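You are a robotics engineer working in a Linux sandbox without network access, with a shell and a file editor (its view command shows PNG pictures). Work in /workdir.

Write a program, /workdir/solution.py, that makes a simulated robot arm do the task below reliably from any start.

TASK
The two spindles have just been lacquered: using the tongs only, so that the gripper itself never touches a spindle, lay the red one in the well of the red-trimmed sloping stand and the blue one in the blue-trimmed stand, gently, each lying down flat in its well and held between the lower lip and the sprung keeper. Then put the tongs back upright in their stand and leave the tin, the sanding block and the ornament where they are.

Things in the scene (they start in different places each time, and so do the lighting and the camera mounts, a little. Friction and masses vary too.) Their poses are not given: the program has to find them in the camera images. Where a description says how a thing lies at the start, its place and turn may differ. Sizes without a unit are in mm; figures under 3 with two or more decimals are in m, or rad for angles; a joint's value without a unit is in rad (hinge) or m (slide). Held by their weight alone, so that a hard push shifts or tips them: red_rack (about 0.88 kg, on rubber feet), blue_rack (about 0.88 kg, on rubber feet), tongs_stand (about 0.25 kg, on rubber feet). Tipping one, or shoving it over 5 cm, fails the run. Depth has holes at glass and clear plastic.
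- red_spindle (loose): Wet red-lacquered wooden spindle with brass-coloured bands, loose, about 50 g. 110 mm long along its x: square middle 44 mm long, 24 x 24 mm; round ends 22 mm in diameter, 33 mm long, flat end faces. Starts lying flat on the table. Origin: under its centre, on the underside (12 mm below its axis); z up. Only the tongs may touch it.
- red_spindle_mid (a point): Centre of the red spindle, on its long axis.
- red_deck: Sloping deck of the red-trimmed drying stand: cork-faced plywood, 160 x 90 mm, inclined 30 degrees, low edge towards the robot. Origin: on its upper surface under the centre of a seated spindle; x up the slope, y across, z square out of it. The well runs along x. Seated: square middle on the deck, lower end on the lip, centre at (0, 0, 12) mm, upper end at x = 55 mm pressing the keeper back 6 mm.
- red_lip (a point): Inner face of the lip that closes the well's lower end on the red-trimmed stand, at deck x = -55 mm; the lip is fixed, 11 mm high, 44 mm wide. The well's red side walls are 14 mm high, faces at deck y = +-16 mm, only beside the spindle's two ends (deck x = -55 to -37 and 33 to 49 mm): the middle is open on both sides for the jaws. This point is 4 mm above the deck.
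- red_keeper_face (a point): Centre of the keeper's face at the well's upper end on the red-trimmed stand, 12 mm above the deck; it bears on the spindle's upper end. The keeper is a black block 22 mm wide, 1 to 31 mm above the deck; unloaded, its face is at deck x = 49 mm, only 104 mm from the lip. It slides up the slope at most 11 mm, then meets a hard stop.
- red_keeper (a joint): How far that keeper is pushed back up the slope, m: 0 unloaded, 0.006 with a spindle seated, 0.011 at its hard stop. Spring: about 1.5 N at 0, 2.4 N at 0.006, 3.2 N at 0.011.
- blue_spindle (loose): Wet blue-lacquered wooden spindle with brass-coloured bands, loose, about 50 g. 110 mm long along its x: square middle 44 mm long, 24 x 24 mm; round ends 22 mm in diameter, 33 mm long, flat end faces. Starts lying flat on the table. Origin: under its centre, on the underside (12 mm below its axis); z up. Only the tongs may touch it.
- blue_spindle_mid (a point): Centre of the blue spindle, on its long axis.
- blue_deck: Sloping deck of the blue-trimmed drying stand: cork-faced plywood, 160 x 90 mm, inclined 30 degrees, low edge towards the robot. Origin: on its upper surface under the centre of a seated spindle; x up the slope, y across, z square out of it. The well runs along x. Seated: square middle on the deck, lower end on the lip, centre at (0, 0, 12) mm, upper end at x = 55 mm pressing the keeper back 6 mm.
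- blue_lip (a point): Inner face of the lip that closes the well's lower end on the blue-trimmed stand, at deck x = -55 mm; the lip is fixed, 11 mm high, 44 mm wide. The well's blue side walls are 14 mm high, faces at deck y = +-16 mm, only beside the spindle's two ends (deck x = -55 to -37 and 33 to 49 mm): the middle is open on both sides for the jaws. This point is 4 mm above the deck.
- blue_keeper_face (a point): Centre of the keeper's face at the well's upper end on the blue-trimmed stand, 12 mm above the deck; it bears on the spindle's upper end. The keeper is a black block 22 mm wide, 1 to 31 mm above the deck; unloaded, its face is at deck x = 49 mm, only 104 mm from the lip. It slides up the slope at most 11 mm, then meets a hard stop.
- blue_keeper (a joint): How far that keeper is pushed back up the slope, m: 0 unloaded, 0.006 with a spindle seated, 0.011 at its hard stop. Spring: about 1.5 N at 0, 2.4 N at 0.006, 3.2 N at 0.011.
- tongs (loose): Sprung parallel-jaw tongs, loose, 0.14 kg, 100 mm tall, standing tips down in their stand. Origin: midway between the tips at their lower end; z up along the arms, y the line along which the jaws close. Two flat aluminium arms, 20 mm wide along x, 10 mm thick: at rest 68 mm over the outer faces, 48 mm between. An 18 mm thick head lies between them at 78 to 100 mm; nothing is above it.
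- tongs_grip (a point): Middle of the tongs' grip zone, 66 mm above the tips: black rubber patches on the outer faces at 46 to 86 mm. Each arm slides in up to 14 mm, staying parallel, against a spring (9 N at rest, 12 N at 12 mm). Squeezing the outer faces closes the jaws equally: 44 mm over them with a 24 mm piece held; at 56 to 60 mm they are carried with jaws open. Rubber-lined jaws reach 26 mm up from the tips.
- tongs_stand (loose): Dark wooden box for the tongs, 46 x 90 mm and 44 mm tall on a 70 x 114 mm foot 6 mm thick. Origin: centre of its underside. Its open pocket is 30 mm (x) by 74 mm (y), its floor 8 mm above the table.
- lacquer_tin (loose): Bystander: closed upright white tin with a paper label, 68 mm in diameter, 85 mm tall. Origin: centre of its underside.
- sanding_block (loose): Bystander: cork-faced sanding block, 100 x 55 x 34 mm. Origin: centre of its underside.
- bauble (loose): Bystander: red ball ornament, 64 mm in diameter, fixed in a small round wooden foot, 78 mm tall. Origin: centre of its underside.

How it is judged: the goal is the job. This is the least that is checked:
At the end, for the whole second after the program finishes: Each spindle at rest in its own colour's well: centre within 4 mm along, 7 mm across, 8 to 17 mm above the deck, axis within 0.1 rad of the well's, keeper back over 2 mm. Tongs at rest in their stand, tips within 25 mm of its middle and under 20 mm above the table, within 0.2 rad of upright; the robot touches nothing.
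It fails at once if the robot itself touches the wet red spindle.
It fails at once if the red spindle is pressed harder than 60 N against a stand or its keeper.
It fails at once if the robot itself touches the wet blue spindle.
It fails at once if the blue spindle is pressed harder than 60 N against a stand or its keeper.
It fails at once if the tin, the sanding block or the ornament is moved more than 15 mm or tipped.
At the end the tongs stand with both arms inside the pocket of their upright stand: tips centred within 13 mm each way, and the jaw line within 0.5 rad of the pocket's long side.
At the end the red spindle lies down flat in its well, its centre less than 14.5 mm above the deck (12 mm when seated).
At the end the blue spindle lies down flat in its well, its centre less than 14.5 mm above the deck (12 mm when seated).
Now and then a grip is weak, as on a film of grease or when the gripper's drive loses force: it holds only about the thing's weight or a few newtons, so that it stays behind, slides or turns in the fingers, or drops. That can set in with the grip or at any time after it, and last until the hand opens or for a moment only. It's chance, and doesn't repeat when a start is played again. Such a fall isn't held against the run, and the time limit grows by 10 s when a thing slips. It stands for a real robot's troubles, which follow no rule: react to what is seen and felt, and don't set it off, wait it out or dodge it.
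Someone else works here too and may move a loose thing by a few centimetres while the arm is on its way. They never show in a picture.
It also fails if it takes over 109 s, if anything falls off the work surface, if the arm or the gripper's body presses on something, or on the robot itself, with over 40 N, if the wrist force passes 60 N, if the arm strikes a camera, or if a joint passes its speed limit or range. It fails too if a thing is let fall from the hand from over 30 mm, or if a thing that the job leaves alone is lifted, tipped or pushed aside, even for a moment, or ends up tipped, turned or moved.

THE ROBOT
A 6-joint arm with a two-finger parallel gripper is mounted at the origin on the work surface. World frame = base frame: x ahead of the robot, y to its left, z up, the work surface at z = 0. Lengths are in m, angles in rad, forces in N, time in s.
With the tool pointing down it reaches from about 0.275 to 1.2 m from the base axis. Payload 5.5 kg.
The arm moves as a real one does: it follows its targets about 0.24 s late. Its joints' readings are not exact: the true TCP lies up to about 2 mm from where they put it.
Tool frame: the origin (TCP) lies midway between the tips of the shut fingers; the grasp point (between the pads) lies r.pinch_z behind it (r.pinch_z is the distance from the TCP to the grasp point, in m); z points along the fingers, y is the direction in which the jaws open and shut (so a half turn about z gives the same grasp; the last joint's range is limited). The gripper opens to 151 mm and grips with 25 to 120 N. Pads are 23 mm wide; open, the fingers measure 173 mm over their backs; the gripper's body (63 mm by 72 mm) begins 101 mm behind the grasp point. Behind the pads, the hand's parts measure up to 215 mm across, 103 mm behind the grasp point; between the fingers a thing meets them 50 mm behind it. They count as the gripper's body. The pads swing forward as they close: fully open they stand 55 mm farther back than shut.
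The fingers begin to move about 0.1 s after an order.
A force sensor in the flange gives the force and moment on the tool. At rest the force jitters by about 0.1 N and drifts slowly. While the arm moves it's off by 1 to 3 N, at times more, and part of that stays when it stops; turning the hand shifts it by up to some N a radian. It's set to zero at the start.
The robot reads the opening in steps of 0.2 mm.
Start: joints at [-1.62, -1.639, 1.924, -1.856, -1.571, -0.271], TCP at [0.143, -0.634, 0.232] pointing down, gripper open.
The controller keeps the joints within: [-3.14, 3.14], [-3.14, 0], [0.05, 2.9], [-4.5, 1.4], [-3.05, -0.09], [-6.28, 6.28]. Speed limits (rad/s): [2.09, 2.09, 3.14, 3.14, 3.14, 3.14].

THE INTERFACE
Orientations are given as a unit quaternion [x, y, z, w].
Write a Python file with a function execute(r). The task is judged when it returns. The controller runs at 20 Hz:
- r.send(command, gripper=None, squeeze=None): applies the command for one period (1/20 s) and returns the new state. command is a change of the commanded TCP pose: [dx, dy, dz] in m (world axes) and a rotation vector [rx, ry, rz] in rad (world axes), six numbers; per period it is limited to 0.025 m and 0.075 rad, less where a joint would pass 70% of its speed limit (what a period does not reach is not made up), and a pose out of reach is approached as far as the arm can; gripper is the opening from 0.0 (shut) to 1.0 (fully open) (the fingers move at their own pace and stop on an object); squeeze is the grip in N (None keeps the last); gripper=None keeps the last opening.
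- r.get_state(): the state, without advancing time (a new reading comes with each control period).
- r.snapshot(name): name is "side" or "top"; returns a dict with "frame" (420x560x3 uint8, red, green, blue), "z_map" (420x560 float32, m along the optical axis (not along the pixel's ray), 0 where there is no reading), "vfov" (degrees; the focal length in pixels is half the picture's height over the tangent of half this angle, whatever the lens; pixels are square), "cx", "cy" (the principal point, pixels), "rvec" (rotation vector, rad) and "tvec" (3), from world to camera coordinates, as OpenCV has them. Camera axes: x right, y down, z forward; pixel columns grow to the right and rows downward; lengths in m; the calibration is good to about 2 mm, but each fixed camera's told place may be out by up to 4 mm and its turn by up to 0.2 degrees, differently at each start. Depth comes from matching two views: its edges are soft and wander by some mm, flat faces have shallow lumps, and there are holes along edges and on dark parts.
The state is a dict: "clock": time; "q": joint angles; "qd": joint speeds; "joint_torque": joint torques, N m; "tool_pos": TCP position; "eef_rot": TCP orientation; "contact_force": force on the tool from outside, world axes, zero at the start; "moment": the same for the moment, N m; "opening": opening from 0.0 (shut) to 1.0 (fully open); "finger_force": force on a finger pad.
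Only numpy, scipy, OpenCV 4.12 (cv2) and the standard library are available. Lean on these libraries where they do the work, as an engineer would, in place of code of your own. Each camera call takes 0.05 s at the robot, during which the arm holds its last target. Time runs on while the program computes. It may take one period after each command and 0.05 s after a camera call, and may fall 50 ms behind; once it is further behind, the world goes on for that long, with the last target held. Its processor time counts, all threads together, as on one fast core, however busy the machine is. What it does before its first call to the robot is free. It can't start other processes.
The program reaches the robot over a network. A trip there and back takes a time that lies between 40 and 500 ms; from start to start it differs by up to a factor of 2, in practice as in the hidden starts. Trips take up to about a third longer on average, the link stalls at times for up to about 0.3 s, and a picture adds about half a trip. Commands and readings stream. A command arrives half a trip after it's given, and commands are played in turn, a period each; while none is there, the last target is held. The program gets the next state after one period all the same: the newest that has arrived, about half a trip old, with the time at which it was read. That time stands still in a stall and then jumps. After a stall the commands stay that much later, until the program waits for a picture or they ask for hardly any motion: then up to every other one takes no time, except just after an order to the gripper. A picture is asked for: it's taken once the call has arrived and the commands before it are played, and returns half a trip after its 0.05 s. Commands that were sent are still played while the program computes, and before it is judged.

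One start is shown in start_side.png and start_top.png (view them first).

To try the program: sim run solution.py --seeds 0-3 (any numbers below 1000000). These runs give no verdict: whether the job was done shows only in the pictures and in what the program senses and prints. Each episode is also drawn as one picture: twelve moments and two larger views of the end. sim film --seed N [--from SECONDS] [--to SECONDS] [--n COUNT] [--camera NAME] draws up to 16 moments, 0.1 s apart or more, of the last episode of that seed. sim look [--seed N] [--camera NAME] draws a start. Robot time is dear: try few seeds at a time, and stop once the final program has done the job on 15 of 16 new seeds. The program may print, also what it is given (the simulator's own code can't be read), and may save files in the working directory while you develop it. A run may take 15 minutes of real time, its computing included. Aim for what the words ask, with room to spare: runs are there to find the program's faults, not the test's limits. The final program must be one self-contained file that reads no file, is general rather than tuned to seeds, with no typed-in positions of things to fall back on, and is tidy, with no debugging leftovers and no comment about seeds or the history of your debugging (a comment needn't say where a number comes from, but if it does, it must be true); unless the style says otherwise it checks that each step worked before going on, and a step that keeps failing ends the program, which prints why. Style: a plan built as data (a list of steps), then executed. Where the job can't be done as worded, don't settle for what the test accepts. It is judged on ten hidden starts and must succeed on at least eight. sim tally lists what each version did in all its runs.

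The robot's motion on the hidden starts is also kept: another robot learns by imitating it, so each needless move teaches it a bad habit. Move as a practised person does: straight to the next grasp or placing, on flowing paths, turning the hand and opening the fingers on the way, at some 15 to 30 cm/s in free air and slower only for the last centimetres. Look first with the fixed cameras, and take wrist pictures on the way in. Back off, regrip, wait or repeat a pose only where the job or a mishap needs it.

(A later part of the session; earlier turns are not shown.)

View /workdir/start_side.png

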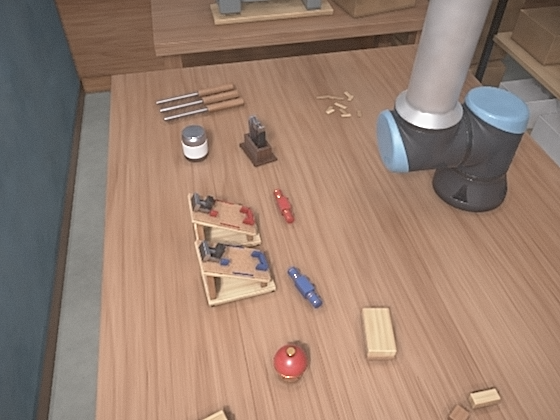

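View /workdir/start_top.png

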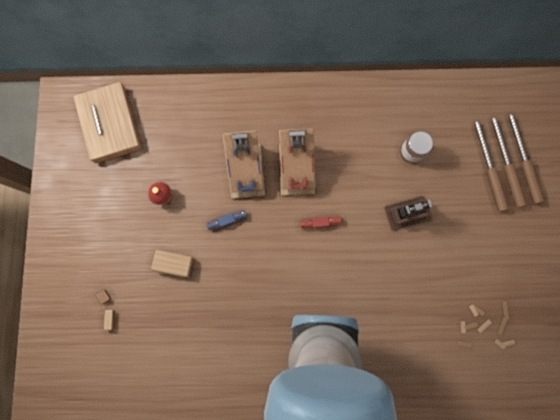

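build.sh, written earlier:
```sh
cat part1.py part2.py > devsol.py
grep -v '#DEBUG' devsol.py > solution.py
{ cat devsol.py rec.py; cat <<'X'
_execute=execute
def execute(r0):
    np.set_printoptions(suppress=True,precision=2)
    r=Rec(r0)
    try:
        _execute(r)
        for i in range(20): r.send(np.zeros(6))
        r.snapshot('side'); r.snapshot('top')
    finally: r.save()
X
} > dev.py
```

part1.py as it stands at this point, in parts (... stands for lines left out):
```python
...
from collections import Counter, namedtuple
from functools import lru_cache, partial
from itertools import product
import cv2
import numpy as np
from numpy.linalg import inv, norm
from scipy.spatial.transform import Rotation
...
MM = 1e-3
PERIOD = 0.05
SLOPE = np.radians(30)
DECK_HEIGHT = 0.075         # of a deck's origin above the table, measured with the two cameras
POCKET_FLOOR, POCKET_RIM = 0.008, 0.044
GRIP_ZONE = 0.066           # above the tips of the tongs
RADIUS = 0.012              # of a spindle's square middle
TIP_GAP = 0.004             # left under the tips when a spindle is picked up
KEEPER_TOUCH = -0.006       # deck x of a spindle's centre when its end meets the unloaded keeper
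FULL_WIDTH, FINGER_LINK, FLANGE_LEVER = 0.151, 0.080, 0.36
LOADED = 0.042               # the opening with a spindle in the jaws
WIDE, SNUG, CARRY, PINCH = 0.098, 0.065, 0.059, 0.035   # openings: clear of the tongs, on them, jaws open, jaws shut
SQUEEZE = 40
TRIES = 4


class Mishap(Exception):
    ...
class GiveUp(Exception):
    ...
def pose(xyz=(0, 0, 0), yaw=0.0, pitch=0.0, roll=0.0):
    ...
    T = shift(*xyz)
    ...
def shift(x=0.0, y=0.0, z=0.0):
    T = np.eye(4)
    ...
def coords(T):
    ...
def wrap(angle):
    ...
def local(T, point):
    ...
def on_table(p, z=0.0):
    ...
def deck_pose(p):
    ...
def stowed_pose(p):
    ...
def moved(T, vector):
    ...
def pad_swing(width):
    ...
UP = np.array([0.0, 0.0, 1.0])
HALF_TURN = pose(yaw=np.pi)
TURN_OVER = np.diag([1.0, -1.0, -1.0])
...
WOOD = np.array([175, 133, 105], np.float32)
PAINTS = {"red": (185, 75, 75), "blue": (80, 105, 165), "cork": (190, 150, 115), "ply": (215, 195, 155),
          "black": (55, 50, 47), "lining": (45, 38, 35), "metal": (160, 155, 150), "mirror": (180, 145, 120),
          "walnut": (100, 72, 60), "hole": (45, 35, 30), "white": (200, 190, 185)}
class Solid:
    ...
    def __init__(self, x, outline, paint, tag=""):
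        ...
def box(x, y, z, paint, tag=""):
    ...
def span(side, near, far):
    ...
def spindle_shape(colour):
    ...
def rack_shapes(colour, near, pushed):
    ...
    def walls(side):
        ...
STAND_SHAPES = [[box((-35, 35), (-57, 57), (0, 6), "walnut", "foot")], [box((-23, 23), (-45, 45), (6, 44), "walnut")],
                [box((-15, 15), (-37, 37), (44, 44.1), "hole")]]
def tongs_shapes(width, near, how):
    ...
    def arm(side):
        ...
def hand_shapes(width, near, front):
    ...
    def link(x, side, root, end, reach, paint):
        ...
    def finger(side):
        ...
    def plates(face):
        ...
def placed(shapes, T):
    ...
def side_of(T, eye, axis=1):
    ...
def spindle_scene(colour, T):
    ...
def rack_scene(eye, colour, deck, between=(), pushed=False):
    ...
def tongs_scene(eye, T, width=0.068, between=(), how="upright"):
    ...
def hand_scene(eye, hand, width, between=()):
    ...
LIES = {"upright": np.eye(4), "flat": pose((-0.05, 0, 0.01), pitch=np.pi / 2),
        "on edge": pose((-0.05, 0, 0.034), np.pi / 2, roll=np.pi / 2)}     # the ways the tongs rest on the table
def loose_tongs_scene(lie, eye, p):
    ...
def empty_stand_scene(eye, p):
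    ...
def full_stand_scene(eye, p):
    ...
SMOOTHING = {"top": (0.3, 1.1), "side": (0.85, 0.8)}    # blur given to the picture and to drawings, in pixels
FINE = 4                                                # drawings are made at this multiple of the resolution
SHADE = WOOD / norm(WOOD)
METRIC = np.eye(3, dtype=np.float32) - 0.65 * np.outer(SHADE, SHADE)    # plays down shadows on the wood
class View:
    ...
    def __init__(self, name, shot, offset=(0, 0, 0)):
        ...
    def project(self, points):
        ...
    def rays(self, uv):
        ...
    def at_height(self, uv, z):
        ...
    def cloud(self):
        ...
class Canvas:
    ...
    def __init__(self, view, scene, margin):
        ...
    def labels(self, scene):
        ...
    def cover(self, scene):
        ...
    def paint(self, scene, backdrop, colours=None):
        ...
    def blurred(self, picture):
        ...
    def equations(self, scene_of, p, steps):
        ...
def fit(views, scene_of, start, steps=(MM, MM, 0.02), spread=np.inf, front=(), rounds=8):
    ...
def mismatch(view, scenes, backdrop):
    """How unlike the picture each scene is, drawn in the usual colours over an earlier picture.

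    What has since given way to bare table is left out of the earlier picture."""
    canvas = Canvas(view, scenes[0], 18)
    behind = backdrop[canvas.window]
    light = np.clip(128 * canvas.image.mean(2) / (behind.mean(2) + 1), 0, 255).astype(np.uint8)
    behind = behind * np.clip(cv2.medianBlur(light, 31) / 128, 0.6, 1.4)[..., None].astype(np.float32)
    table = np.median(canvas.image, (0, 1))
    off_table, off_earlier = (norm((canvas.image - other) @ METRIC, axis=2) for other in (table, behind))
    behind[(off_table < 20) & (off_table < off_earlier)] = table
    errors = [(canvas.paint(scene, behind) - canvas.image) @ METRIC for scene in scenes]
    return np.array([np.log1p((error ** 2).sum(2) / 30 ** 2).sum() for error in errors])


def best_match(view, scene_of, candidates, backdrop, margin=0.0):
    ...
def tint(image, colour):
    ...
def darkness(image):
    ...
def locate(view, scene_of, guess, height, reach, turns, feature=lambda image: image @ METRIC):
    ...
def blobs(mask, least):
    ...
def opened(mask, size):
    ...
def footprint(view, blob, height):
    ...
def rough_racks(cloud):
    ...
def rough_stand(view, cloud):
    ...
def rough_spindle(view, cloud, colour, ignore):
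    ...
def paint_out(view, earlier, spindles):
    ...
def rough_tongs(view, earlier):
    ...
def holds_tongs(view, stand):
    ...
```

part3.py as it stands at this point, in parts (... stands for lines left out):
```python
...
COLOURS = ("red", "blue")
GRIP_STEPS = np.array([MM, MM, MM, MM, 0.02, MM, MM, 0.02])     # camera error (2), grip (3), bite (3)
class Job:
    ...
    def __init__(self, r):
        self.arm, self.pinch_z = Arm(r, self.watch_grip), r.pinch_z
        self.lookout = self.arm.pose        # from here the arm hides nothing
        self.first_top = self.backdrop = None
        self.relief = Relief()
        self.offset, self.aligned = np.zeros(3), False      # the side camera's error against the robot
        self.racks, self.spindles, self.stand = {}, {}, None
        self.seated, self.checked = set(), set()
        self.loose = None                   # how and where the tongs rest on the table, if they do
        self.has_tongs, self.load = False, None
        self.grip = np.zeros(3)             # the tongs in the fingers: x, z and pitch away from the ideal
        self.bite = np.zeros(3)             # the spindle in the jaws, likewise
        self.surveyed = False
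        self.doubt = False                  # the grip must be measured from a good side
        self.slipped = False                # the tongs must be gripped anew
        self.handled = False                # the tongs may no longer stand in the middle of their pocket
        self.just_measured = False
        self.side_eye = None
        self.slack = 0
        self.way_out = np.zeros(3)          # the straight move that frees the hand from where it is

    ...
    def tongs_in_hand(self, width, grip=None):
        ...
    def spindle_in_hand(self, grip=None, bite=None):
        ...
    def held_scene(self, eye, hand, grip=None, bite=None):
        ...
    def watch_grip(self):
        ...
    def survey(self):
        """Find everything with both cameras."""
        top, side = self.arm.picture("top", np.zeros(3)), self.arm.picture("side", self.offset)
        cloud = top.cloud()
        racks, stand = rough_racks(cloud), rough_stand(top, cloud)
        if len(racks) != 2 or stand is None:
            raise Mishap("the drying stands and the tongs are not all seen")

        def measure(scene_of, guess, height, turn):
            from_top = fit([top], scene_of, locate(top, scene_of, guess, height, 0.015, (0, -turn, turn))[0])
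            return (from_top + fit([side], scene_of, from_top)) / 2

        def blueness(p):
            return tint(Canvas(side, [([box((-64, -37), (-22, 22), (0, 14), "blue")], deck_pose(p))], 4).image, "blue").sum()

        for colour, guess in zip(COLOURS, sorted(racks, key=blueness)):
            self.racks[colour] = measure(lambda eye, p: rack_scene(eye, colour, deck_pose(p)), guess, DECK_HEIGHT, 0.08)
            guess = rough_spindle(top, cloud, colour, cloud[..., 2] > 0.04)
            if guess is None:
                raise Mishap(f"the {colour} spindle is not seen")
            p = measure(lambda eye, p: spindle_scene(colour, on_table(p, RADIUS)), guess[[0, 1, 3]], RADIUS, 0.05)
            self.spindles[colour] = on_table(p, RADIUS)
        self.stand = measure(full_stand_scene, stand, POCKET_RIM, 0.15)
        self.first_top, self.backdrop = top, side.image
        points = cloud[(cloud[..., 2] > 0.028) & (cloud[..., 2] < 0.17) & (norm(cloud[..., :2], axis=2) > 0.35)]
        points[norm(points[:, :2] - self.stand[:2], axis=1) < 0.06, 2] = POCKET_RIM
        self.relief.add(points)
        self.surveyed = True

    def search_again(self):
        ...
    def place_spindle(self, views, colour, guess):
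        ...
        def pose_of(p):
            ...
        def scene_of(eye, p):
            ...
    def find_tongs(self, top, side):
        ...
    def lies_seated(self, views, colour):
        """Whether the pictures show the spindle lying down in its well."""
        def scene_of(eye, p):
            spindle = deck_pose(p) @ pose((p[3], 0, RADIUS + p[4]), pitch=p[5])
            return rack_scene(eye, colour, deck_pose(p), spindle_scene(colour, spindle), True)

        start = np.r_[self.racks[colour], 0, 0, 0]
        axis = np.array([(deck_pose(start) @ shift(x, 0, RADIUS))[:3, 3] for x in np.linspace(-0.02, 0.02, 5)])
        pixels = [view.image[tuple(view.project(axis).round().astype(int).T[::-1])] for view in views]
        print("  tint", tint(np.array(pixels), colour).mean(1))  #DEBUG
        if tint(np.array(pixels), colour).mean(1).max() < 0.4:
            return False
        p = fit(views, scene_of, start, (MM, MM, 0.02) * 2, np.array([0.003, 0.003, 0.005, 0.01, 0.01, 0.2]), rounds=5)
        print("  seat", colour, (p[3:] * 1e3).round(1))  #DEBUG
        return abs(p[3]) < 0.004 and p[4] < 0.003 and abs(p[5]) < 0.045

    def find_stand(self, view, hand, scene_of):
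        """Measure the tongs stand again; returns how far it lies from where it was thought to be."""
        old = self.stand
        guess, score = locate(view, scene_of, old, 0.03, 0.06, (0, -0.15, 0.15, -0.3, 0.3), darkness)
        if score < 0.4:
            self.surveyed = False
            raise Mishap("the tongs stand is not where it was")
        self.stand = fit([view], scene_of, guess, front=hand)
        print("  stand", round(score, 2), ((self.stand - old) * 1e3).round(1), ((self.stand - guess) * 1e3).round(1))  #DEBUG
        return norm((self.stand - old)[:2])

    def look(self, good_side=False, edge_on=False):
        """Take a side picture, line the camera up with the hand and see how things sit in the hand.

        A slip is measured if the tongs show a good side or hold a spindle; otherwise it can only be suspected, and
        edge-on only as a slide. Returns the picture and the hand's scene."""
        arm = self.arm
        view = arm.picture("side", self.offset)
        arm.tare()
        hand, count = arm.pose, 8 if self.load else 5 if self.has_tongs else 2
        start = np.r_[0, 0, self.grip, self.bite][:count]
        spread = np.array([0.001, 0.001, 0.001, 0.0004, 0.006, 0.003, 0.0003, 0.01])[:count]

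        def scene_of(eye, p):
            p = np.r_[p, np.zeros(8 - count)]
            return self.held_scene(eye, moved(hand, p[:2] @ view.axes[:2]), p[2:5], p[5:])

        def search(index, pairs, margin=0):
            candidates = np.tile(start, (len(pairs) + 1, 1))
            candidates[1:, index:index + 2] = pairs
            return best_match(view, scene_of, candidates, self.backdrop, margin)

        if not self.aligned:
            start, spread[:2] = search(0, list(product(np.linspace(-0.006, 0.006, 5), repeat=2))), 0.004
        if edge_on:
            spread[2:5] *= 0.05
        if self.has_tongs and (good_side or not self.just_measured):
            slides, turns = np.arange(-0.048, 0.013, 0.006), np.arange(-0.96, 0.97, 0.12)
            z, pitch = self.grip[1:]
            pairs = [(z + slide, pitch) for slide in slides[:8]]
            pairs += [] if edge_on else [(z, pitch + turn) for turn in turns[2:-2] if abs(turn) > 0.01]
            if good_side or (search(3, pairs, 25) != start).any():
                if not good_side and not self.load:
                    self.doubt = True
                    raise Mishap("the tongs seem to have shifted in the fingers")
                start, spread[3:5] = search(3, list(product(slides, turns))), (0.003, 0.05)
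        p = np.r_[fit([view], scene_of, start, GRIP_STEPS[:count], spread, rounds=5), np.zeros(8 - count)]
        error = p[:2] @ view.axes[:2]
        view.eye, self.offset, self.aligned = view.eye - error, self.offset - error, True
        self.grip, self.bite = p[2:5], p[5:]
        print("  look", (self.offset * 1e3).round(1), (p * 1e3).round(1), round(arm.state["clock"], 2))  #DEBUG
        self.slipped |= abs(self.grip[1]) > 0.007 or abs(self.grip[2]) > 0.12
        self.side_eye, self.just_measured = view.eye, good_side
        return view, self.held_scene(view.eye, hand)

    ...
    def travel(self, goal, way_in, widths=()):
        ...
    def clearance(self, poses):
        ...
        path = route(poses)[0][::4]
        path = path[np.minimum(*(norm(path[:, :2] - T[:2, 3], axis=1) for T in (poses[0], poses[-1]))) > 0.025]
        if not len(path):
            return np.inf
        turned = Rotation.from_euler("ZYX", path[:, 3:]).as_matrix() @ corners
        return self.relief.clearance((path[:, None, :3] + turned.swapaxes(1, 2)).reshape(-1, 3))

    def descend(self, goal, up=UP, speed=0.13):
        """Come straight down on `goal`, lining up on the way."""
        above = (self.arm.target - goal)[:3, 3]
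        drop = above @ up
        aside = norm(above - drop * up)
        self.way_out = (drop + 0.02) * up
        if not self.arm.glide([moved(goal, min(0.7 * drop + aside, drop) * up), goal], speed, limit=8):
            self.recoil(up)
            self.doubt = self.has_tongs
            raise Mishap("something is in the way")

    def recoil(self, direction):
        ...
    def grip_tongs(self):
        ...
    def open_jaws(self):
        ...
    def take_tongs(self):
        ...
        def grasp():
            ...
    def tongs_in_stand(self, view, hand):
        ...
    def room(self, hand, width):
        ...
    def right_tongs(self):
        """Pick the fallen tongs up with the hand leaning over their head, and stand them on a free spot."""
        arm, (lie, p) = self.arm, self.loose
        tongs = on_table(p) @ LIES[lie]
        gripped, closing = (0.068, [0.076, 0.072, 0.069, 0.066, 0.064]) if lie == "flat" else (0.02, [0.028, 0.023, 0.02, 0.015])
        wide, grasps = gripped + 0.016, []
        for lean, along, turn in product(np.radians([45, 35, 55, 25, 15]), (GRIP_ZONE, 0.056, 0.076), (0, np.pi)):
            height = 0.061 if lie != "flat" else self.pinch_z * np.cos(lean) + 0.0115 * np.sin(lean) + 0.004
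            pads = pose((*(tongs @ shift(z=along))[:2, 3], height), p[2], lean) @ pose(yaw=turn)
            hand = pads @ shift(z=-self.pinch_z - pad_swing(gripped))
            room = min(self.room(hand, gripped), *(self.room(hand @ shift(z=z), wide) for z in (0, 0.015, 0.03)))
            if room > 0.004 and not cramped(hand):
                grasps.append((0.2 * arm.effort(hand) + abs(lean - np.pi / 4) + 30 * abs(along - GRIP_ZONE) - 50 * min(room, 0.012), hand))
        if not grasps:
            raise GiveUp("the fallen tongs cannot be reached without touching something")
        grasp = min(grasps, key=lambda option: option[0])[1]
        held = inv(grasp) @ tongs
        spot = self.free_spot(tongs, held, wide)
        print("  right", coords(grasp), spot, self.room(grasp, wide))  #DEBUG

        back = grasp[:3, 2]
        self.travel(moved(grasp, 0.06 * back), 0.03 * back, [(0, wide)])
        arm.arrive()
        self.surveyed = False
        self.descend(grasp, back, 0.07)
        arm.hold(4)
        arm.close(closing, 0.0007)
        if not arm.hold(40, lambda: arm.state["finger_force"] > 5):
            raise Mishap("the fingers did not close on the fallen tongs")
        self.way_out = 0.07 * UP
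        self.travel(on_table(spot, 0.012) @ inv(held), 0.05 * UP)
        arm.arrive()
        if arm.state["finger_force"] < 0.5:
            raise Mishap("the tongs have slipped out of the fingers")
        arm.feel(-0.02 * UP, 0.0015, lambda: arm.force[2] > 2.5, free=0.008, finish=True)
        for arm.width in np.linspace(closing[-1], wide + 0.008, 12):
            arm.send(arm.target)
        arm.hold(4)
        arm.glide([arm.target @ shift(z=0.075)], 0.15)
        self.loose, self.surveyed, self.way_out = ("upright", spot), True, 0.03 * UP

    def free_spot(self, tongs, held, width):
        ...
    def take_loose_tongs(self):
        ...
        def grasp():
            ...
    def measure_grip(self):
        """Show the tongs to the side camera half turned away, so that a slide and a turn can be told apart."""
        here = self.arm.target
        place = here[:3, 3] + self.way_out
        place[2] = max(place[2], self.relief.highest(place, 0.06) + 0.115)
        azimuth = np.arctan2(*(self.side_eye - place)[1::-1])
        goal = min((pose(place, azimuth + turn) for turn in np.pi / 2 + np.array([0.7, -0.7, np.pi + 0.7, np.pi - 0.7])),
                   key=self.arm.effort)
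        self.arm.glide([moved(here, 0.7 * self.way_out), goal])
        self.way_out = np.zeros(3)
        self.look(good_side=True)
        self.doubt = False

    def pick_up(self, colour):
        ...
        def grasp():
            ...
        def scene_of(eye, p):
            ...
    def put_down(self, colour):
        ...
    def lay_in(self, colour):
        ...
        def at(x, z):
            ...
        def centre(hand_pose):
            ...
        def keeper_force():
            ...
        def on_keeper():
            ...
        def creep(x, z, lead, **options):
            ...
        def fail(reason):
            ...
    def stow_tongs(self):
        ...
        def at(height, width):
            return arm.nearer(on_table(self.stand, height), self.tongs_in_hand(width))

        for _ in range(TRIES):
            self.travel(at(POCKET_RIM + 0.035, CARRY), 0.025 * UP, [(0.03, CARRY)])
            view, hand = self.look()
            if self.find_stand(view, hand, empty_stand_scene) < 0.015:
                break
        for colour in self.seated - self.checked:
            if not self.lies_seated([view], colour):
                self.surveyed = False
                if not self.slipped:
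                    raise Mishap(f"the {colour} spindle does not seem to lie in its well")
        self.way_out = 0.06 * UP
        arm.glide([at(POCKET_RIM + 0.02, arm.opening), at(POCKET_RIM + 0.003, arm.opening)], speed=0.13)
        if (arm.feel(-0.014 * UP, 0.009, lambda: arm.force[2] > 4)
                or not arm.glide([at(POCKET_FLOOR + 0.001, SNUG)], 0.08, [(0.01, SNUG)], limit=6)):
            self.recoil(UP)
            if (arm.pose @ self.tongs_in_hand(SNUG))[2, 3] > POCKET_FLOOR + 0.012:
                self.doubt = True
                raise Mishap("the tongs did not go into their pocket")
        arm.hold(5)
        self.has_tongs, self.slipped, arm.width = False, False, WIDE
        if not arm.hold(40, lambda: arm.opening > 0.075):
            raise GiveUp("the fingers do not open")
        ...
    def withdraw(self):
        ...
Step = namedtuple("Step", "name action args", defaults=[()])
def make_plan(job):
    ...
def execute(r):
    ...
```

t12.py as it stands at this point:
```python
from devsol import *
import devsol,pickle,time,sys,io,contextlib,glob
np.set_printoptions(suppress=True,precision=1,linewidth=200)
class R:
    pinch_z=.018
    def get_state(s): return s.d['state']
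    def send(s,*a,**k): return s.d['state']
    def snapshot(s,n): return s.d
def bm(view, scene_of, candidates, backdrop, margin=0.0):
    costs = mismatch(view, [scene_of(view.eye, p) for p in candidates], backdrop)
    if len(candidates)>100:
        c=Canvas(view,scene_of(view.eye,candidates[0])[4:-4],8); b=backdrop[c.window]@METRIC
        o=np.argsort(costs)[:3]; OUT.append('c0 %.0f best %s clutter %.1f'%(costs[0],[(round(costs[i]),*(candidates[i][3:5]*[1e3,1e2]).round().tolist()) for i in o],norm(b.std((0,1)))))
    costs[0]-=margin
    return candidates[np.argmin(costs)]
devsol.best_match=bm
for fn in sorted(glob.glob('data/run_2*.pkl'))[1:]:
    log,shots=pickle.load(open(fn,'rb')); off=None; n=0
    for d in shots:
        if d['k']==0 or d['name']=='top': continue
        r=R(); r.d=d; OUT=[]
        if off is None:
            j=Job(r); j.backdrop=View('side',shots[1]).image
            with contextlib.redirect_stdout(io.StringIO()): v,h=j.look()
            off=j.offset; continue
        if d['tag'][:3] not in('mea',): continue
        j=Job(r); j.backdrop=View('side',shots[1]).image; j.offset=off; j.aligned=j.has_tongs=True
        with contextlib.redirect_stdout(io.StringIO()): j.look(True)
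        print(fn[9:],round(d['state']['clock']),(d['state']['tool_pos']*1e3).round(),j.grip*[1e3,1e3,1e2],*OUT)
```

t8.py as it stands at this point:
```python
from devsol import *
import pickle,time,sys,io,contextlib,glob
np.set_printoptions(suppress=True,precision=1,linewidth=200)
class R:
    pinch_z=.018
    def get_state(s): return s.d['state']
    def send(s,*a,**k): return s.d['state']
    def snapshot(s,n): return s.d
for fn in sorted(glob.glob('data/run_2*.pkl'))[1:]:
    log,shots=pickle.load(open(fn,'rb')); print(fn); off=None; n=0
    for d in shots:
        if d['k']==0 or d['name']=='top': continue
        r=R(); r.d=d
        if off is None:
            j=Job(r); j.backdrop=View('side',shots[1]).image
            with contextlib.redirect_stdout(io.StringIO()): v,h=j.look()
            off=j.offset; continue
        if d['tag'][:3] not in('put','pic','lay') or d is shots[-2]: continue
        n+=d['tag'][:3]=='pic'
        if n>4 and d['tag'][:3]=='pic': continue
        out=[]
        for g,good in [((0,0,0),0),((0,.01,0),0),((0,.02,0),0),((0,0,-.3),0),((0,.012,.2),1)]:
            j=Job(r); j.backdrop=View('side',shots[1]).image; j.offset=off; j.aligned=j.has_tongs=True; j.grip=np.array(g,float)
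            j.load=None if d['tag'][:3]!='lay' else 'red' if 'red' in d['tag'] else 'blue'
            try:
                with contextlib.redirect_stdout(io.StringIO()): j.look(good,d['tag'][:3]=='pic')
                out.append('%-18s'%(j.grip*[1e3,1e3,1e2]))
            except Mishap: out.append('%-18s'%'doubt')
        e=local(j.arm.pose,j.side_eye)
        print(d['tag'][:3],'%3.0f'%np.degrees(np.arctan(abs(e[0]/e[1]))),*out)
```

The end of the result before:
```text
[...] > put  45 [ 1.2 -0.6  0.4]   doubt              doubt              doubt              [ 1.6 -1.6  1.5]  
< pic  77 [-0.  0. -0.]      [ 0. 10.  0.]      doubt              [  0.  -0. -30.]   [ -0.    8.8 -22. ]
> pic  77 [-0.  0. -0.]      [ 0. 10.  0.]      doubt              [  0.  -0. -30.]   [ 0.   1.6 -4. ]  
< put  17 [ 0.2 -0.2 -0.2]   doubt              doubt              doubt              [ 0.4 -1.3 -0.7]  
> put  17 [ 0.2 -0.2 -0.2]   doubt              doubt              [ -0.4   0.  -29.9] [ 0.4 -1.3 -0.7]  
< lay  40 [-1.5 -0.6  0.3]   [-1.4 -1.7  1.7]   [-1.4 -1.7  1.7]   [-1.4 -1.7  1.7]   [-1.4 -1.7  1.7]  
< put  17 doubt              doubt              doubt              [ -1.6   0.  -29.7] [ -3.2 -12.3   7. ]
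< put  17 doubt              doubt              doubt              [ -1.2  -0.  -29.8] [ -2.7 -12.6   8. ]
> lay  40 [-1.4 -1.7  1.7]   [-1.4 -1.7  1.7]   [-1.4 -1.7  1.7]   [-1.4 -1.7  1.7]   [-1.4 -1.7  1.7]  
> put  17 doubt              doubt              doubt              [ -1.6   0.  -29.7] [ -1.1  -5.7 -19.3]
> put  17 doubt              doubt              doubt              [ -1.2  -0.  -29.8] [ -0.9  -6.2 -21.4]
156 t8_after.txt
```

```bash
cd /workdir && python3 - <<'E'
s=open('part1.py').read()
s=s.replace('''    """How unlike the picture each scene is, drawn in the usual colours over an earlier picture.

    What has since given way to bare table is left out of the earlier picture."""
''','''    """How unlike the picture each scene is, drawn in the usual colours over an earlier picture."""
''')
s=s.replace('''    table = np.median(canvas.image, (0, 1))
    off_table, off_earlier = (norm((canvas.image - other) @ METRIC, axis=2) for other in (table, behind))
    behind[(off_table < 20) & (off_table < off_earlier)] = table
''','')
s=s.replace("LOADED = 0.042               #","LOADED = 0.042              #").replace("TIP_GAP = 0.004 ","TIP_GAP = 0.005 ")
open('part1.py','w').write(s)

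s=open('part3.py').read()
def rep(a,b):
    global s
    assert s.count(a)==1,a
    s=s.replace(a,b)
rep('''        self.first_top = self.backdrop = None
''','''        self.first_top = None
        self.backdrop = self.bare = None    # the first side picture, with and without the spindles
''')
rep('''        self.first_top, self.backdrop = top, side.image
''','''        self.first_top, self.backdrop = top, side.image
        self.bare = paint_out(side, side.image, self.spindles.values())
''')
rep('''        hand, count = arm.pose, 8''','''        gone = cv2.absdiff(view.image, self.bare) < cv2.absdiff(view.image, self.backdrop)
        backdrop = np.where(gone, self.bare, self.backdrop)
        hand, count = arm.pose, 8''')
rep("best_match(view, scene_of, candidates, self.backdrop, margin)","best_match(view, scene_of, candidates, backdrop, margin)")
rep("search(3, list(product(slides, turns))), (0.003, 0.05)","search(3, list(product(slides, turns)), 15), (0.003, 0.05)")
rep('''        self.side_eye, self.just_measured = view.eye, good_side''','''        self.side, self.just_measured = view, good_side''')
rep("        self.side_eye = None\n","        self.side = None                    # the last side picture\n")
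rep('''        """Show the tongs to the side camera half turned away, so that a slide and a turn can be told apart."""
        here = self.arm.target
        place = here[:3, 3] + self.way_out
        place[2] = max(place[2], self.relief.highest(place, 0.06) + 0.115)
        azimuth = np.arctan2(*(self.side_eye - place)[1::-1])
        goal = min((pose(place, azimuth + turn) for turn in np.pi / 2 + np.array([0.7, -0.7, np.pi + 0.7, np.pi - 0.7])),
                   key=self.arm.effort)
        self.arm.glide([moved(here, 0.7 * self.way_out), goal])
        self.way_out = np.zeros(3)
''','''        """Show the tongs to the side camera before bare table, half turned away to tell a slide from a turn."""
        here = self.arm.target[:3, 3]

        def cost(place):
            u, v = self.side.project(place).astype(int)
            clutter = norm((self.backdrop[max(v - 30, 0):v + 45, max(u - 35, 0):u + 35] @ METRIC).std((0, 1)))
            return clutter + 15 * (norm((place - here)[:2]) + norm(place[:2] - self.stand[:2]))

        grid = [here[:2] + step for step in product(np.arange(-0.2, 0.21, 0.04), repeat=2)]
        place = min((np.r_[xy, self.relief.highest(xy, 0.08) + 0.14] for xy in grid if 0.36 < norm(xy) < 0.65), key=cost)
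        azimuth = np.arctan2(*(self.side.eye - place)[1::-1]) + np.pi / 2
        goal = min((pose(place, azimuth + turn) for turn in (0.7, -0.7, np.pi + 0.7, np.pi - 0.7)), key=self.arm.effort)
        self.travel(goal, np.zeros(3))
''')
rep('''    def find_stand(self, view, hand, scene_of):
        """Measure the tongs stand again; returns how far it lies from where it was thought to be."""
        old = self.stand
        guess, score = locate(view, scene_of, old, 0.03, 0.06, (0, -0.15, 0.15, -0.3, 0.3), darkness)
        if score < 0.4:
            self.surveyed = False
            raise Mishap("the tongs stand is not where it was")
        self.stand = fit([view], scene_of, guess, front=hand)
''','''    def find_stand(self, view, hand, scene_of):
        """Measure the tongs stand again; returns how far it lies from where it was thought to be."""
        old = self.stand
        guess, score = locate(view, scene_of, old, 0.03, 0.06, (0, -0.15, 0.15, -0.3, 0.3), darkness)
        if score < 0.4:
            self.surveyed = False
            raise Mishap("the tongs stand is not where it was")
        self.stand = fit([view], scene_of, np.r_[guess[:2], old[2]], front=hand, rounds=12)
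        if self.handled and norm((self.stand - old)[:2]) < 0.01 and abs(self.stand[2] - old[2]) < 0.12:
            # It has not been moved, and the place that the tongs were taken from is worth more than a picture.
            self.stand = fit([view], scene_of, old, spread=np.array([0.001, 0.0005, 0.01]), front=hand)
''')
rep("mean(1).max() < 0.4:","mean(1).max() < 0.3:")
# right_tongs
rep('''        gripped, closing = (0.068, [0.076, 0.072, 0.069, 0.066, 0.064]) if lie == "flat" else (0.02, [0.028, 0.023, 0.02, 0.015])
        wide, grasps = gripped + 0.016, []
        for lean, along, turn in product(np.radians([45, 35, 55, 25, 15]), (GRIP_ZONE, 0.056, 0.076), (0, np.pi)):
''','''        gripped, grasps = 0.068 if lie == "flat" else 0.02, []
        leans, spares = np.radians([45, 35, 55, 25, 15]), (0.034, 0.018)
        for lean, along, turn, spare in product(leans, (GRIP_ZONE, 0.056, 0.076), (0, np.pi), spares):
''')
rep('''*(self.room(hand @ shift(z=z), wide) for z in (0, 0.015, 0.03)))
            if room > 0.004 and not cramped(hand):
                grasps.append((0.2 * arm.effort(hand) + abs(lean - np.pi / 4) + 30 * abs(along - GRIP_ZONE) - 50 * min(room, 0.012), hand))
''','''*(self.room(hand @ shift(z=z), gripped + spare) for z in (0, 0.015, 0.03)))
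            if room > 0.004 and not cramped(hand):
                cost = 0.2 * arm.effort(hand) + abs(lean - np.pi / 4) + 30 * abs(along - GRIP_ZONE)
                grasps.append((cost - 50 * min(room, 0.012) - 20 * spare, hand, gripped + spare))
''')
rep("grasp = min(grasps, key=lambda option: option[0])[1]","_, grasp, wide = min(grasps, key=lambda option: option[0])")
rep('''        self.descend(grasp, back, 0.07)
        arm.hold(4)
        arm.close(closing, 0.0007)
''','''        self.way_out = 0.06 * back
        if arm.feel(-0.06 * back, 0.002, lambda: norm(arm.force) > 5, free=0.04):
            self.recoil(back)
            raise Mishap("a finger has come down on something")
        arm.hold(4)
        arm.close(gripped + np.array([0.012, 0.008, 0.004, 0.001, -0.002, -0.004]), 0.0007)
''')
rep("np.linspace(closing[-1], wide + 0.008, 12)","np.linspace(arm.width, gripped + 0.024, 12)")
rep("spot = self.free_spot(tongs, held, wide)","spot = self.free_spot(tongs, held, gripped + 0.024)")
rep("def descend(self, goal, up=UP, speed=0.13):","def descend(self, goal, up=UP):")
rep("* up), goal], speed, limit=8):","* up), goal], 0.13, limit=8):")
rep('''                raise Mishap("the tongs did not go into their pocket")
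''','''                raise Mishap("the tongs did not go into their pocket")
        elif self.grip[1] < -0.015 and not arm.feel(-0.008 * UP, 0.003, lambda: arm.force[2] > 2, finish=True):
            self.grip, self.doubt = np.zeros(3), True
            raise Mishap("the tongs do not reach the floor of their pocket")
''')
open('part3.py','w').write(s)
for f in ('t8.py','t12.py'):
    t=open(f).read()
    t=t.replace("j.backdrop=View('side',shots[1]).image","j.backdrop,j.bare=BD").replace('j.side_eye','j.side.eye if j.side else v.eye')
    t=t.replace("off=None; n=0\n","""off=None; n=0
    r=R(); r.d=shots[0]; r.snapshot=lambda n:shots[n=='side']; j=Job(r); j.survey(); BD=j.backdrop,j.bare
""")
    open(f,'w').write(t)
E
sh build.sh; OMP_NUM_THREADS=1 python3 t12.py;  OMP_NUM_THREADS=1 python3 t8.py > t8_after.txt 2>&1; diff t8_before.txt t8_after.txt | grep '^[<>]' | head -70; wc -l t8_after.txt; cut -c1-14 t8_after.txt | grep -c doubt;  cut -c1-14 t8_before.txt | grep -c doubt
```

```text
26129_16113.pkl 16 [541. -89. 191.] [ 0.6 -1.1  1.4] c0 2614 best [(2614, 0.0, 0.0), (2614, -0.0, 0.0), (2617, 6.0, 0.0)] clutter 24.3
26299_20339.pkl 17 [629. -48. 219.] [-1.2 -1.2 -2.1] c0 2723 best [(2723, 0.0, 0.0), (2723, -0.0, 0.0), (2753, 6.0, 0.0)] clutter 10.5
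26521_30375.pkl 15 [590. 147. 202.] [ 0.6 15.  10.2] c0 4219 best [(4193, 12.0, 12.0), (4199, 12.0, 24.0), (4209, 6.0, 0.0)] clutter 22.5
26540_30371.pkl 47 [ 536. -239.  158.] [-1.3 -1.9  1.8] c0 2161 best [(2161, 0.0, 0.0), (2161, -0.0, 0.0), (2169, -6.0, 0.0)] clutter 12.4
26540_30371.pkl 47 [ 536. -239.  159.] [-1.2 -1.8  1.5] c0 2166 best [(2166, 0.0, 0.0), (2166, -0.0, 0.0), (2180, -6.0, 0.0)] clutter 12.4
26545_30372.pkl 21 [479.  20. 146.] [ 0.3 -1.  -0.5] c0 2501 best [(2501, 0.0, 0.0), (2501, -0.0, 0.0), (2536, -6.0, 0.0)] clutter 10.7
26545_30372.pkl 57 [ 458. -304.  159.] [ -2.8 -13.3   5.9] c0 1807 best [(1672, -12.0, 12.0), (1688, -18.0, 12.0), (1707, -12.0, 0.0)] clutter 10.1
< lay  37 [-1.5 -0.4  0.4]   [-1.1 -4.1  1.1]   [-1.1 -4.1  1.1]   [-1.1 -4.1  1.1]   [-1.1 -4.1  1.1]  
> lay  37 [-1.6 -0.4  0.3]   [-1.2 -1.6  1. ]   [-1.2 -1.6  1. ]   [-1.2 -1.6  1. ]   [-1.2 -1.6  1. ]  
< lay  22 [-1.2 -0.4  0.2]   [-0.9 -2.3  1.3]   [-0.9 -2.3  1.3]   [-0.9 -2.3  1.3]   [-0.9 -2.3  1.3]  
> lay  22 [-1.1 -0.3  0.3]   [-1.  -1.6  1.2]   [-1.  -1.6  1.2]   [-1.  -1.6  1.2]   [-1.  -1.6  1.2]  
< lay  37 [1.6 0.1 0.7]      [ 2.3 -0.1  4. ]   [ 2.3 -0.1  4. ]   [ 2.3 -0.1  4. ]   [ 2.3 -0.1  4. ]  
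> lay  37 [1.7 0.1 0.8]      [2.2 0.6 4.4]      [2.2 0.6 4.4]      [2.2 0.6 4.4]      [2.2 0.6 4.4]     
< lay  34 [ 1.5 -0.2  0.5]   [ 1.6 -0.6  1.8]   [ 1.6 -0.6  1.8]   [ 1.6 -0.6  1.8]   [ 1.6 -0.6  1.8]  
> lay  34 [ 1.4 -0.1  0.5]   [1.5 2.4 1.4]      [1.5 2.4 1.4]      [1.5 2.4 1.4]      [1.5 2.4 1.4]     
< lay  28 [ 0.5 -1.6 -3.1]   [ 0.5 -1.6 -3.1]   [ 0.5 -1.6 -3.1]   [ 0.5 -1.6 -3.1]   [ 0.5 -1.6 -3.1]  
< pic  75 [ 0.  0. -0.]      [ 0. 10.  0.]      doubt              [  0.   0. -30.]   [0.  6.  9.4]     
> lay  28 [ 0.5 -1.4 -2.7]   [ 0.5 -1.4 -2.7]   [ 0.5 -1.4 -2.7]   [ 0.5 -1.4 -2.7]   [ 0.5 -1.4 -2.7]  
> pic  75 [ 0.  0. -0.]      [ 0. 10.  0.]      doubt              [  0.   0. -30.]   [ 0.   1.4 -2. ]  
< pic  75 [-0. -0. -0.]      [ 0. 10.  0.]      doubt              [  0.   0. -30.]   [-0.   8.  18.3]  
> pic  75 [-0. -0. -0.]      [ 0. 10.  0.]      doubt              [  0.   0. -30.]   [-0.  -1.  -0.1]  
< pic  75 [-0. -0. -0.]      [-0. 10.  0.]      doubt              [  0.   0. -30.]   [-0.   8.  18.5]  
< lay  34 [ 0.1 -0.2 -0.1]   [ 0.1 -1.  -0.3]   [ 0.1 -1.  -0.3]   [ 0.1 -1.  -0.3]   [ 0.1 -1.  -0.3]  
> pic  75 [-0. -0. -0.]      [-0. 10.  0.]      doubt              [  0.   0. -30.]   [-0.   0.7 -1.7]  
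> lay  34 [ 0.1 -0.1 -0.1]   [ 0.1 -0.3 -0.3]   [ 0.1 -0.3 -0.3]   [ 0.1 -0.3 -0.3]   [ 0.1 -0.3 -0.3]  
< pic  87 [0. 0. 0.]         [-0. 10. -0.]      doubt              [ -0.  -0. -30.]   [-0.  10.3 30.7]  
< lay  38 [ 0.6 -0.1  0.1]   [ 0.6 -1.  -0.1]   [ 0.6 -1.  -0.1]   [ 0.6 -1.  -0.1]   [ 0.6 -1.  -0.1]  
< pic  47 [ 0.  0. -0.]      [ 0. 10.  0.]      doubt              [ -0.  -0. -30.]   [ 0.   0.9 -0.8]  
< lay  29 [ 0.6  0.  -0.3]   [ 0.6  0.  -1. ]   [ 0.6  0.  -1. ]   [ 0.6  0.  -1. ]   [ 0.6  0.  -1. ]  
> pic  87 [0. 0. 0.]         [-0. 10. -0.]      doubt              [ -0.  -0. -30.]   [-0.   9.6 22.5]  
> lay  38 [ 0.5 -0.1 -0.1]   [ 0.3  0.5 -0.1]   [ 0.3  0.5 -0.1]   [ 0.3  0.5 -0.1]   [ 0.3  0.5 -0.1]  
> pic  47 [ 0.  0. -0.]      [ 0. 10.  0.]      doubt              [ -0.  -0. -30.]   [-0.   7.3 -5.4]  
> lay  29 [ 0.7  0.3 -0.3]   [ 0.6  0.8 -1.1]   [ 0.6  0.8 -1.1]   [ 0.6  0.8 -1.1]   [ 0.6  0.8 -1.1]  
< pic  36 [ 0. -0. -0.]      [ 0. 10. -0.]      doubt              [  0.  -0. -30.]   [ 0.  -1.1 -1.4]  
> pic  36 [ 0. -0. -0.]      [ 0. 10. -0.]      doubt              [  0.  -0. -30.]   [ 0.  -0.3 -0.7]  
< lay  37 [-0.6 -0.1  0.2]   [-0.4 -0.4  0.9]   [-0.4 -0.4  0.9]   [-0.4 -0.4  0.9]   [-0.4 -0.4  0.9]  
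< lay  30 [ 0.  0. -0.]      [-0.2 -0.1  0.1]   [-0.2 -0.1  0.1]   [-0.2 -0.1  0.1]   [-0.2 -0.1  0.1]  
> lay  37 [-0.5  0.1  0.3]   [-0.5  0.3  0.9]   [-0.5  0.3  0.9]   [-0.5  0.3  0.9]   [-0.5  0.3  0.9]  
> lay  30 [-0.3  0.1 -0. ]   [-0.2  0.5  0.1]   [-0.2  0.5  0.1]   [-0.2  0.5  0.1]   [-0.2  0.5  0.1]  
< pic  84 [-0.  0. -0.]      doubt              doubt              [  0.  -0. -30.]   [ 0.   1.4 -0.2]  
> pic  84 [-0.  0. -0.]      doubt              doubt              [  0.  -0. -30.]   [-0.   0.5 -2.7]  
< lay  37 [-1.1 -0.3  0. ]   [-1.  -1.2  0.5]   [-1.  -1.2  0.5]   [-1.  -1.2  0.5]   [-1.  -1.2  0.5]  
< lay  40 [-1.1 -0.4  0.1]   [-1.1 -1.7  1.1]   [-1.1 -1.7  1.1]   [-1.1 -1.7  1.1]   [-1.1 -1.7  1.1]  
> lay  37 [-1.1 -0.1  0.1]   [-1.  -0.6  0.7]   [-1.  -0.6  0.7]   [-1.  -0.6  0.7]   [-1.  -0.6  0.7]  
> lay  40 [-1.  -0.2  0.1]   [-1.1 -1.4  0.7]   [-1.1 -1.4  0.7]   [-1.1 -1.4  0.7]   [-1.1 -1.4  0.7]  
< lay  37 [-1.   0.   0.4]   [-0.9  0.3  1. ]   [-0.9  0.3  1. ]   [-0.9  0.3  1. ]   [-0.9  0.3  1. ]  
> lay  37 [-1.   0.2  0.3]   [-1.   0.7  1. ]   [-1.   0.7  1. ]   [-1.   0.7  1. ]   [-1.   0.7  1. ]  
< lay  27 [ -0.8  -5.7 -15.6] [ -0.8  -5.7 -15.6] [ -0.8  -5.7 -15.6] [ -1.4  -0.  -29.6] [ -0.8  -5.7 -15.6]
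> lay  27 [ -0.7  -5.8 -15.4] [ -0.7  -5.8 -15.4] [ -0.7  -5.8 -15.4] [ -1.3  -0.1 -29.8] [ -0.7  -5.8 -15.4]
< lay  27 [ 1.8 -0.2 -0.4]   [ 1.9 -1.  -1.7]   [ 1.9 -1.  -1.7]   [ 1.9 -1.  -1.7]   [ 1.9 -1.  -1.7]  
< pic  82 [0. 0. 0.]         [-0. 10. -0.]      doubt              [ -0.  -0. -30.]   [0.  7.8 7.1]     
< lay  44 [ 1.5 -0.1 -0.5]   [ 1.5 -0.4 -1.4]   [ 1.5 -0.4 -1.4]   [ 1.5 -0.4 -1.4]   [ 1.5 -0.4 -1.4]  
> lay  27 [ 1.9 -0.1 -0.5]   [ 1.8 -0.4 -1.5]   [ 1.8 -0.4 -1.5]   [ 1.8 -0.4 -1.5]   [ 1.8 -0.4 -1.5]  
> pic  82 [0. 0. 0.]         doubt              doubt              [ -0.  -0. -30.]   [-0.   3.8 -1.7]  
> lay  44 [ 1.2  0.  -0.6]   [ 1.3  0.  -1.9]   [ 1.3  0.  -1.9]   [ 1.3  0.  -1.9]   [ 1.3  0.  -1.9]  
< pic  36 [ 0. -0. -0.]      [ 0. 10.  0.]      doubt              [  0.  -0. -30.]   [ 0.  -1.  -0.6]  
< lay  37 [-1.   0.1  0.2]   [-1.   0.1  0.6]   [-1.   0.1  0.6]   [-1.   0.1  0.6]   [-1.   0.1  0.6]  
< pic  70 [ 0. -0.  0.]      doubt              doubt              [ -0.   0. -30.]   [ 0.  -0.1  0.9]  
< lay  30 [-0.5 -0.  -0. ]   [-0.5 -2.  -0.1]   [-0.5 -2.  -0.1]   [-0.5 -2.  -0.1]   [-0.5 -2.  -0.1]  
> pic  36 [ 0. -0. -0.]      [ 0. 10.  0.]      doubt              [  0.  -0. -30.]   [ 0.  -0.8 -0. ]  
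> lay  37 [-0.9  0.3  0.2]   [-1.   0.8  0.6]   [-1.   0.8  0.6]   [-1.   0.8  0.6]   [-1.   0.8  0.6]  
> pic  70 [ 0. -0.  0.]      [-0. 10. -0.]      doubt              [ -0.   0. -30.]   [0.  0.1 0.7]     
> lay  30 [-0.5  0.2 -0.1]   [-0.7  0.5 -0.3]   [-0.7  0.5 -0.3]   [-0.7  0.5 -0.3]   [-0.7  0.5 -0.3]  
< lay  37 [-0.7 -0.1  0.2]   [-0.9 -1.   0.9]   [-0.9 -1.   0.9]   [-0.9 -1.   0.9]   [-0.9 -1.   0.9]  
> lay  37 [-1.  -0.1  0.2]   [-0.8 -0.3  1. ]   [-0.8 -0.3  1. ]   [-0.8 -0.3  1. ]   [-0.8 -0.3  1. ]  
< lay  37 [-1.5  0.1  0.2]   [-1.3  0.3  0.9]   [-1.3  0.3  0.9]   [-1.3  0.3  0.9]   [-1.3  0.3  0.9]  
> lay  37 [-1.5  0.2  0.2]   [-1.2  1.3  0.9]   [-1.2  1.3  0.9]   [-1.2  1.3  0.9]   [-1.2  1.3  0.9]  
< lay  40 [-1.  -0.4  0.4]   [-0.7 -1.5  2.6]   [-0.7 -1.5  2.6]   [-0.7 -1.5  2.6]   [-0.7 -1.5  2.6]  
> lay  40 [-0.9 -0.3  0.5]   [-0.7 -1.2  2.3]   [-0.7 -1.2  2.3]   [-0.7 -1.2  2.3]   [-0.7 -1.2  2.3]  
< pic  12 [ 0. -0. -0.]      doubt              doubt              [  0.   0. -30.]   [ 0.  -0.7 -2.7]  
< lay  42 [ 0.3 -0.5  0.1]   [ 0.2 -2.8  0. ]   [ 0.2 -2.8  0. ]   [ 0.2 -2.8  0. ]   [ 0.2 -2.8  0. ]  
< pic  59 [0. 0. 0.]         [ 0. 10.  0.]      doubt              [ -0.  -0. -30.]   [ 0.  11.3  9. ]  
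< lay  26 [-1.1 -0.3  0.1]   [-1.1 -1.6  0.2]   [-1.1 -1.6  0.2]   [-1.1 -1.6  0.2]   [-1.1 -1.6  0.2]  
> pic  12 [ 0. -0. -0.]      doubt              doubt              [  0.   0. -30.]   [ 0.  -0.8 -2.2]  
> lay  42 [ 0.2 -0.3  0.1]   [ 0.2 -1.1  0.3]   [ 0.2 -1.1  0.3]   [ 0.2 -1.1  0.3]   [ 0.2 -1.1  0.3]  
> pic  59 [0. 0. 0.]         [ 0. 10.  0.]      doubt              [ -0.  -0. -30.]   [ 0.   1.6 -0.5]  
> lay  26 [-1.  -0.2  0.1]   [-1.1 -0.9  0.3]   [-1.1 -0.9  0.3]   [-1.1 -0.9  0.3]   [-1.1 -0.9  0.3]  
156 t8_after.txt
5
5
```

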